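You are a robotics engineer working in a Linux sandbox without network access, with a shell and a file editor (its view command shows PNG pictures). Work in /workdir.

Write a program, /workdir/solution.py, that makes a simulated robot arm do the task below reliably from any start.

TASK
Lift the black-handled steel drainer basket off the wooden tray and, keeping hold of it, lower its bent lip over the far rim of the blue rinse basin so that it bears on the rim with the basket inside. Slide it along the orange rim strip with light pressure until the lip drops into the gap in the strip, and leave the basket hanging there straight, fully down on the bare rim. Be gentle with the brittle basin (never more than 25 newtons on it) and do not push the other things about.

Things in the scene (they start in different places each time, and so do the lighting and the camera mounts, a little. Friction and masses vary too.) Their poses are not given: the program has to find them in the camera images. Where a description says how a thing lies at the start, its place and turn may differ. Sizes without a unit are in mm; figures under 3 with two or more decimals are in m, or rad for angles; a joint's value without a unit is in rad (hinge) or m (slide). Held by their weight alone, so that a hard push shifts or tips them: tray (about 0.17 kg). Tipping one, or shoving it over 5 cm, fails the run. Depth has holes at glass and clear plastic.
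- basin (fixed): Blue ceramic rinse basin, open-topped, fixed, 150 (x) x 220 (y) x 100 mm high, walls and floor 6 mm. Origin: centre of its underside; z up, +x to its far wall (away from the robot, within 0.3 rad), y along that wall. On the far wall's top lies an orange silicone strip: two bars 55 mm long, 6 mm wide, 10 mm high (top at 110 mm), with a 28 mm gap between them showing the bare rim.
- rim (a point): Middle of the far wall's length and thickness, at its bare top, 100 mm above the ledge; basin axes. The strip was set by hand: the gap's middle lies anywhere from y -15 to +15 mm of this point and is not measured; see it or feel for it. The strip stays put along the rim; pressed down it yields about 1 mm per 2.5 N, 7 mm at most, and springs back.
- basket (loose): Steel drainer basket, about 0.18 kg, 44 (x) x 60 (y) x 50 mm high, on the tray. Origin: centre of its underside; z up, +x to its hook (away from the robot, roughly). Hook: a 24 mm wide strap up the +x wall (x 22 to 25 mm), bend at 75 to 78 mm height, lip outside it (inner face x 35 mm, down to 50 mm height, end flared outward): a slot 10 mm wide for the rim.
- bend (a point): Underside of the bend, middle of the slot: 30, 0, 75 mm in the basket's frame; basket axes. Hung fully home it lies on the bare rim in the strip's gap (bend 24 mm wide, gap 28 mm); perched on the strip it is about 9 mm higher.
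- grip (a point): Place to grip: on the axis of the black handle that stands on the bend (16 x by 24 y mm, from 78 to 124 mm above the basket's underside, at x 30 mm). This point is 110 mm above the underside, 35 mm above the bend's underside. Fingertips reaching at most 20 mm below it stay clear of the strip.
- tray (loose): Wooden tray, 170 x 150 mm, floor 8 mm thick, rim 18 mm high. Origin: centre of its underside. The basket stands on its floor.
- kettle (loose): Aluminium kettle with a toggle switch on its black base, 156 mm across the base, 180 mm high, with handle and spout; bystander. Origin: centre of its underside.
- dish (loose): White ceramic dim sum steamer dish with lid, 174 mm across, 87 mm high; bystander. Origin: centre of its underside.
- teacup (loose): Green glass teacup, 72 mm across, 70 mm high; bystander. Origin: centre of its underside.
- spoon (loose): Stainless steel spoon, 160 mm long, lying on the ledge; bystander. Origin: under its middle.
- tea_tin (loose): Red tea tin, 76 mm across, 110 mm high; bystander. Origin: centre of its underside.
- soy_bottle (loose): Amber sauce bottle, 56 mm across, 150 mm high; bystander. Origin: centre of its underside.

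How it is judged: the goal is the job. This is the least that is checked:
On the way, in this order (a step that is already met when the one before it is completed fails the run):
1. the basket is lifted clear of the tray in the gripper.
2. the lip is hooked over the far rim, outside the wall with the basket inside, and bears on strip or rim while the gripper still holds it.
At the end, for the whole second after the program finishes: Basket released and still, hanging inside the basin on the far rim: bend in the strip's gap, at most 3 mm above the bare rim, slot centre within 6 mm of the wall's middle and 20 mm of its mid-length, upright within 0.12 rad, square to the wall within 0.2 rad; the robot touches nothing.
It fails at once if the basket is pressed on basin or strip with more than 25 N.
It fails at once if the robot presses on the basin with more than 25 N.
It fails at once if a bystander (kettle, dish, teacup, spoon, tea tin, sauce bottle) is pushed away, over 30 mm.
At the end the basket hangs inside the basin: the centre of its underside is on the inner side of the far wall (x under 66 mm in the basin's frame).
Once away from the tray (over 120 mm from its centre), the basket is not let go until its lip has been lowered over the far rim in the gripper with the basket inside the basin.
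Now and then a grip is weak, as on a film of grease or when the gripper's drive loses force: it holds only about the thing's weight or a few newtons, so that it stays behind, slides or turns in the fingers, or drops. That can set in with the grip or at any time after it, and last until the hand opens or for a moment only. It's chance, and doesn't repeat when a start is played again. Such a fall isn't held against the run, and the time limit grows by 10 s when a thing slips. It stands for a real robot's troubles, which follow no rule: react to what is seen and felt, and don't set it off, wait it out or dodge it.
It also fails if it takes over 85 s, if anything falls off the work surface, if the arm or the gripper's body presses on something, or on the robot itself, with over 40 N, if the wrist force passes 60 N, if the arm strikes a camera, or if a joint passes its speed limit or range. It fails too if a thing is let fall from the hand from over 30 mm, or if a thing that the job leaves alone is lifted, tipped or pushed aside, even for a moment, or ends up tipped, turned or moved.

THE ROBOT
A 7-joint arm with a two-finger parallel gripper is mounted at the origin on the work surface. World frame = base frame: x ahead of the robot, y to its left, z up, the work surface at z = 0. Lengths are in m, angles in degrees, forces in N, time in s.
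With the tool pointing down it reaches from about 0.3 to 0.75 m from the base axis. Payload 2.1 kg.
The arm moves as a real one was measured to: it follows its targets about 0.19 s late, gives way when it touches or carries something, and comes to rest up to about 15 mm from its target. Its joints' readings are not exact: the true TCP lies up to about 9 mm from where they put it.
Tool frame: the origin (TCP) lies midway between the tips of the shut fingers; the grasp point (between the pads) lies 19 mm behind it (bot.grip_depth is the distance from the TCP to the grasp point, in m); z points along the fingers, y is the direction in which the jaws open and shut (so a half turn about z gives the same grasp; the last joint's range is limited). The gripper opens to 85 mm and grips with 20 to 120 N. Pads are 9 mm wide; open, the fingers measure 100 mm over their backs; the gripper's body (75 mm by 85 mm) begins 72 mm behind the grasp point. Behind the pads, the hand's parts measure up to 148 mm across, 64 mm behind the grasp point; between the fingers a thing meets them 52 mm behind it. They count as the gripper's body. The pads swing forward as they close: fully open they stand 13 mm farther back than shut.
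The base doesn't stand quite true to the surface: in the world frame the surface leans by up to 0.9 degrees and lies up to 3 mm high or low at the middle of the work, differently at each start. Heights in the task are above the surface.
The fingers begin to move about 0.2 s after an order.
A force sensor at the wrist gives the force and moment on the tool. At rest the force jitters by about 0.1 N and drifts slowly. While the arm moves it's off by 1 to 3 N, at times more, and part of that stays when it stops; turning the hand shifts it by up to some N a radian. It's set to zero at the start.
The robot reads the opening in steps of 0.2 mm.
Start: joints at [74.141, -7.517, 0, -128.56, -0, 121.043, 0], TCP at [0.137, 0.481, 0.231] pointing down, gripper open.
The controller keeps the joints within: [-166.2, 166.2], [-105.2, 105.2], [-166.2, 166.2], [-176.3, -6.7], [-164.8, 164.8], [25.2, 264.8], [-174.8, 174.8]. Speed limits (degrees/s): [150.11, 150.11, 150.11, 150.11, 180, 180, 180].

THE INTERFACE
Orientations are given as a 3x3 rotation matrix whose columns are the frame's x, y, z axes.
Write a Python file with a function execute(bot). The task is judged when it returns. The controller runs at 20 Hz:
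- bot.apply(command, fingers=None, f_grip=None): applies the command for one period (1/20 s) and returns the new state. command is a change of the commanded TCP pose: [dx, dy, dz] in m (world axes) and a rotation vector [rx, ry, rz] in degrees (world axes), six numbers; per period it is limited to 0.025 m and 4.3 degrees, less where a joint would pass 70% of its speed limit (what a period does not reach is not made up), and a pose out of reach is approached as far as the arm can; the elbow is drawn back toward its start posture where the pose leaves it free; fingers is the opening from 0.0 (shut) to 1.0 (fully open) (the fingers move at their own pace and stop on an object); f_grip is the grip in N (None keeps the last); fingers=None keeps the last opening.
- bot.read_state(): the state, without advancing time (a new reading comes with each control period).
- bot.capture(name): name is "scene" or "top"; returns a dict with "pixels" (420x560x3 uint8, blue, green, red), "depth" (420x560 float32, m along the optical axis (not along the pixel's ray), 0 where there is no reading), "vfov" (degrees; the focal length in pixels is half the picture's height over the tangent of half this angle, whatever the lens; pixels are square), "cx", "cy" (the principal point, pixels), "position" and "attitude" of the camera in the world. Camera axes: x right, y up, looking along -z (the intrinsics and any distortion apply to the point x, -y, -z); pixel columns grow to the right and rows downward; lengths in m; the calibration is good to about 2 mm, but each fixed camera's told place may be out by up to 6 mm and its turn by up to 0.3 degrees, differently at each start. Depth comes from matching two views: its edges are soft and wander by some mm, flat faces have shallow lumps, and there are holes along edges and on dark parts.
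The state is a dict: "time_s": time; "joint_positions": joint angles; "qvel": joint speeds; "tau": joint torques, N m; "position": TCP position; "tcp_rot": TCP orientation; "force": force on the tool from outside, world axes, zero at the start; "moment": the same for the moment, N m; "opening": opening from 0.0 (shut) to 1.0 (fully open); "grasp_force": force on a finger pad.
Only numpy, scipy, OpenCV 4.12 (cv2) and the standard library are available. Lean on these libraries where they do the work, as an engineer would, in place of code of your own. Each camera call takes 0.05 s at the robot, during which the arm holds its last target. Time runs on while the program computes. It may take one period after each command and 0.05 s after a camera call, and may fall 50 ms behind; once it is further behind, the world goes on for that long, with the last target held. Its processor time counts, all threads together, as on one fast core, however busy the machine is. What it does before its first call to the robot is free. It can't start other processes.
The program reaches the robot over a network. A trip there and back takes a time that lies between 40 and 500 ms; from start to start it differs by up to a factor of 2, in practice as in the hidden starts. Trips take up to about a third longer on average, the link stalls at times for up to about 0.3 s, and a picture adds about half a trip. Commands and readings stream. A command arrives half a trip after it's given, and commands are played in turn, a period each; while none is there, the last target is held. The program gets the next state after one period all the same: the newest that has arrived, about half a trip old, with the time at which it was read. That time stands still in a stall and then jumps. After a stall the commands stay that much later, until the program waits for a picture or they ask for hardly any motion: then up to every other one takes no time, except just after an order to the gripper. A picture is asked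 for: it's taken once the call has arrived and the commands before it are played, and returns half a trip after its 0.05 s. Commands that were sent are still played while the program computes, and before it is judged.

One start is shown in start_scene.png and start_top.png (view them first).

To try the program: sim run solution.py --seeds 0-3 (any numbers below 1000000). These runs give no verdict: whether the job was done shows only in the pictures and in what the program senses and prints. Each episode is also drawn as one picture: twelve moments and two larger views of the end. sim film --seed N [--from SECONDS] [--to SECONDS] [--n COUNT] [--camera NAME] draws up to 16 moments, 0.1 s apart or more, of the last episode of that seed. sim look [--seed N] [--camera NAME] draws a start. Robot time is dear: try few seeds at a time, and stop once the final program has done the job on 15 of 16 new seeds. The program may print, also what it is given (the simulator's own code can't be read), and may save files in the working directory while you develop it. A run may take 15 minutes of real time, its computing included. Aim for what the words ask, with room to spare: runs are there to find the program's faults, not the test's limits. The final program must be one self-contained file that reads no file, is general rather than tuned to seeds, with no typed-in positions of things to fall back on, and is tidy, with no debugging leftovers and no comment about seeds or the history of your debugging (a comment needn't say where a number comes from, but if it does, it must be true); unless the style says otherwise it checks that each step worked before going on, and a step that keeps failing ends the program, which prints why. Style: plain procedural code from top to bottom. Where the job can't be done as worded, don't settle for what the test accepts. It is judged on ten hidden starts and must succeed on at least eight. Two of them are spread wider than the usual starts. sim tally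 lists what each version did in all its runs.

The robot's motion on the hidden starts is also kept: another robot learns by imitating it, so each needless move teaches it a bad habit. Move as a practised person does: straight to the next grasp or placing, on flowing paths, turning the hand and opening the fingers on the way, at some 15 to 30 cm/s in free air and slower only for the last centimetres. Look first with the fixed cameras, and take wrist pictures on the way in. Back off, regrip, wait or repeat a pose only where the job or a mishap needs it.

View /workdir/start_scene.png

View /workdir/start_top.png

```bash
cd /workdir; ls -la; sim --help; sim run --help; sim look --help; sim film --help; nproc; python3 -c "import matplotlib; print(matplotlib.__version__)"
```

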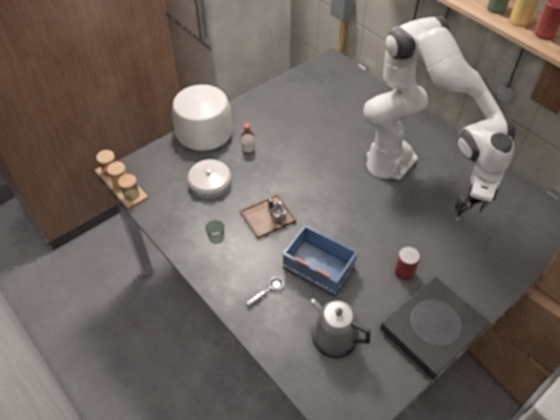

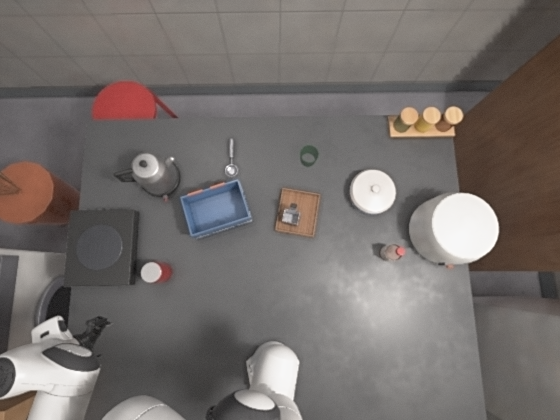

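```text
total 580
drwxr-xr-x  3 agent agent   4096 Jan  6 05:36 .
drwxr-xr-x 23 root  root    4096 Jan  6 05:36 ..
drwxr-xr-x  2 agent agent   4096 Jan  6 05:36 pics
-rw-r--r--  1 agent agent 295308 Jan  1  1970 start_scene.png
-rw-r--r--  1 agent agent 282491 Jan  1  1970 start_top.png
usage: sim [-h] {run,look,film,tally} ...

positional arguments:
  {run,look,film,tally}

options:
  -h, --help            show this help message and exit
usage: sim run [-h] [--seeds SEEDS] [--film] program

positional arguments:
  program

options:
  -h, --help     show this help message and exit
  --seeds SEEDS
  --film
usage: sim look [-h] [--seed SEED] [--camera CAMERA]

options:
  -h, --help       show this help message and exit
  --seed SEED
  --camera CAMERA
usage: sim film [-h] [--seed SEED] [--from START] [--to STOP] [--n N]
                [--camera CAMERA]

options:
  -h, --help       show this help message and exit
  --seed SEED
  --from START
  --to STOP
  --n N
  --camera CAMERA
4
Traceback (most recent call last):
  File "<string>", line 1, in <module>
    import matplotlib; print(matplotlib.__version__)
    ^^^^^^^^^^^^^^^^^
ModuleNotFoundError: No module named 'matplotlib'
```

```bash
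cd /workdir; mkdir -p d; cat > grab.py <<'E'
import numpy as np, pickle, time
def execute(bot):
    s=bot.read_state()
    out={'s':s}
    for n in ['top','scene']:
        out[n]=[]
        for i in range(3):
            out[n].append(bot.capture(n)); print(n,bot.read_state()['time_s'])
    c=out['top'][0]
    k='%08d'%(abs(hash(tuple(np.round(c['position'],6))))%10**8)
    print('KEY',k)
    for n in ['top','scene']:
        print({a:b for a,b in out[n][0].items() if a not in('pixels','depth')})
    print(s, bot.grip_depth, [a for a in dir(bot) if a[0]!='_'])
    pickle.dump(out,open('d/%s.pkl'%k,'wb'))
E
time sim run grab.py --seeds 0-7 > grab.log; head -60 grab.log; grep -E "KEY|seed" grab.log; ls d pics
```

```text
seed 0: ran (2.42 s)
  peaks (forces smoothed over 0.04 s; joint_speed as a share of its limit): {'wrist_N': 0.04, 'joint_speed': 0.0}
  printed:
    top 0.1333
    top 0.3583
    top 0.5417
    scene 0.7167
    scene 0.8917
    scene 1.0583
    KEY 56851392
    {'vfov': 66.55780477668507, 'cx': 278.7773669857707, 'cy': 213.77983541695824, 'position': array([ 0.3060221 , -0.03001649,  1.2358842 ]), 'attitude': array([[ 0.01092019,  0.98506504, -0.17183602],
           [-0.99991049,  0.00942876, -0.00949316],
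           [-0.00773117,  0.17192431,  0.98507982]])}
    {'vfov': 40.529390135765155, 'cx': 290.14574801249387, 'cy': 210.1205525483385, 'position': array([1.38681573, 0.95992321, 1.76209921]), 'attitude': array([[-0.74935314, -0.51342298,  0.41817067],
           [ 0.66205088, -0.59292286,  0.45840059],
           [ 0.01258956,  0.62035419,  0.78422075]])}
    {'time_s': 0.0, 'joint_positions': array([ 7.41405237e+01, -7.40068345e+00,  4.25964913e-04, -1.28568614e+02,
           -5.40793448e-06,  1.21038390e+02,  4.24362631e-04]), 'qvel': array([-0.1623471 , -0.05433205, -0.11934179,  0.0055588 ,  0.07298687,
            0.2202032 ,  0.0273051 ]), 'tau': array([ -0.09966688, -26.80128904,  -0.21549314,  23.2884432 ,
             0.67207227,   2.42686382,   0.07387779]), 'position': array([0.13655502, 0.48068322, 0.23022298]), 'tcp_rot': array([[ 2.73278226e-01,  9.61934837e-01, -6.16846154e-04],
           [ 9.61932378e-01, -2.73278923e-01, -2.17514370e-03],
           [-2.26091755e-03,  1.05512508e-06, -9.99997444e-01]]), 'force': array([0., 0., 0.]), 'moment': array([-0.00397239, -0.00256949, -0.0059751 ]), 'grasp_force': 0.0, 'opening': 1.0004683840749415} 0.0187 ['PlanningError', 'apply', 'capture', 'grip_depth', 'read_state']
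seed 1: ran (2.33 s)
  peaks (forces smoothed over 0.04 s; joint_speed as a share of its limit): {'wrist_N': 0.04, 'joint_speed': 0.0}
  printed:
    top 0.1333
    top 0.2917
    top 0.4833
    scene 0.65
    scene 0.8333
    scene 1.0
    KEY 43162751
    {'vfov': 66.55780477668507, 'cx': 278.7773669857707, 'cy': 213.77983541695824, 'position': array([0.32016243, 0.00197641, 1.21739647]), 'attitude': array([[ 0.01448003,  0.98616581, -0.16512823],
           [-0.99951745,  0.0188146 ,  0.02471577],
           [ 0.02748067,  0.16469066,  0.98596237]])}
    {'vfov': 40.529390135765155, 'cx': 290.14574801249387, 'cy': 210.1205525483385, 'position': array([1.39219675, 0.99678562, 1.74007017]), 'attitude': array([[-0.75773226, -0.51082925,  0.40607302],
           [ 0.65254872, -0.58866661,  0.4771287 ],
           [-0.00468967,  0.62651824,  0.77939265]])}
    {'time_s': 0.0, 'joint_positions': array([ 7.41407833e+01, -7.39857195e+00,  4.76380808e-05, -1.28568448e+02,
            7.91951871e-05,  1.21039271e+02, -1.08794944e-04]), 'qvel': array([-0.13425643,  0.00888909,  0.16639538,  0.15459719,  0.10985613,
            0.0831223 ,  0.05663577]), 'tau': array([ -0.34768129, -26.4431011 ,  -0.48411345,  23.42625898,
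             0.70290055,   2.46624222,   0.07293654]), 'position': array([0.13655617, 0.48068502, 0.23020724]), 'tcp_rot': array([[ 2.73271935e-01,  9.61936620e-01, -6.23959114e-04],
           [ 9.61934121e-01, -2.73272647e-01, -2.19242282e-03],
           [-2.27948275e-03, -1.07993803e-06, -9.99997402e-01]]), 'force': array([0., 0., 0.]), 'moment': array([ 0.00589629, -0.01349043,  0.00399128]), 'grasp_force': 0.0, 'opening': 1.0004683840749415} 0.0187 ['PlanningError', 'apply', 'capture', 'grip_depth', 'read_state']
seed 2: ran (2.23 s)
  peaks (forces smoothed over 0.04 s; joint_speed as a share of its limit): {'wrist_N': 0.05, 'joint_speed': 0.0}
  printed:
    top 0.225
    top 0.3583
    top 0.4917
    scene 0.6333
    scene 0.7667
    scene 0.9083
    KEY 58263365
    {'vfov': 66.55780477668507, 'cx': 278.7773669857707, 'cy': 213.77983541695824, 'position': array([ 0.2996592 , -0.04033434,  1.21503448]), 'attitude': array([[ 0.0024078 ,  0.98469293, -0.17428149],
           [-0.9991518 , -0.00479548, -0.0408984 ],
           [-0.04110813,  0.17423214,  0.98384617]])}
    {'vfov': 40.529390135765155, 'cx': 290.14574801249387, 'cy': 210.1205525483385, 'position': array([1.35424526, 0.98260282, 1.75811412]), 'attitude': array([[-0.77233271, -0.49104069,  0.40296553],
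           [ 0.63496113, -0.61483852,  0.46775843],
           [ 0.01807031,  0.61713259,  0.78665166]])}
seed 0: ran (2.42 s)
    KEY 56851392
seed 1: ran (2.33 s)
    KEY 43162751
seed 2: ran (2.23 s)
    KEY 58263365
seed 3: ran (2.35 s)
    KEY 93779483
seed 4: ran (2.28 s)
    KEY 30489064
seed 5: ran (2.49 s)
    KEY 45579853
seed 6: ran (2.68 s)
    KEY 59269712
seed 7: ran (2.14 s)
    KEY 77699482
d:
30489064.pkl
43162751.pkl
45579853.pkl
56851392.pkl
58263365.pkl
59269712.pkl
77699482.pkl
93779483.pkl

pics:

real	0m13.456s
user	0m0.038s
sys	0m0.010s
```

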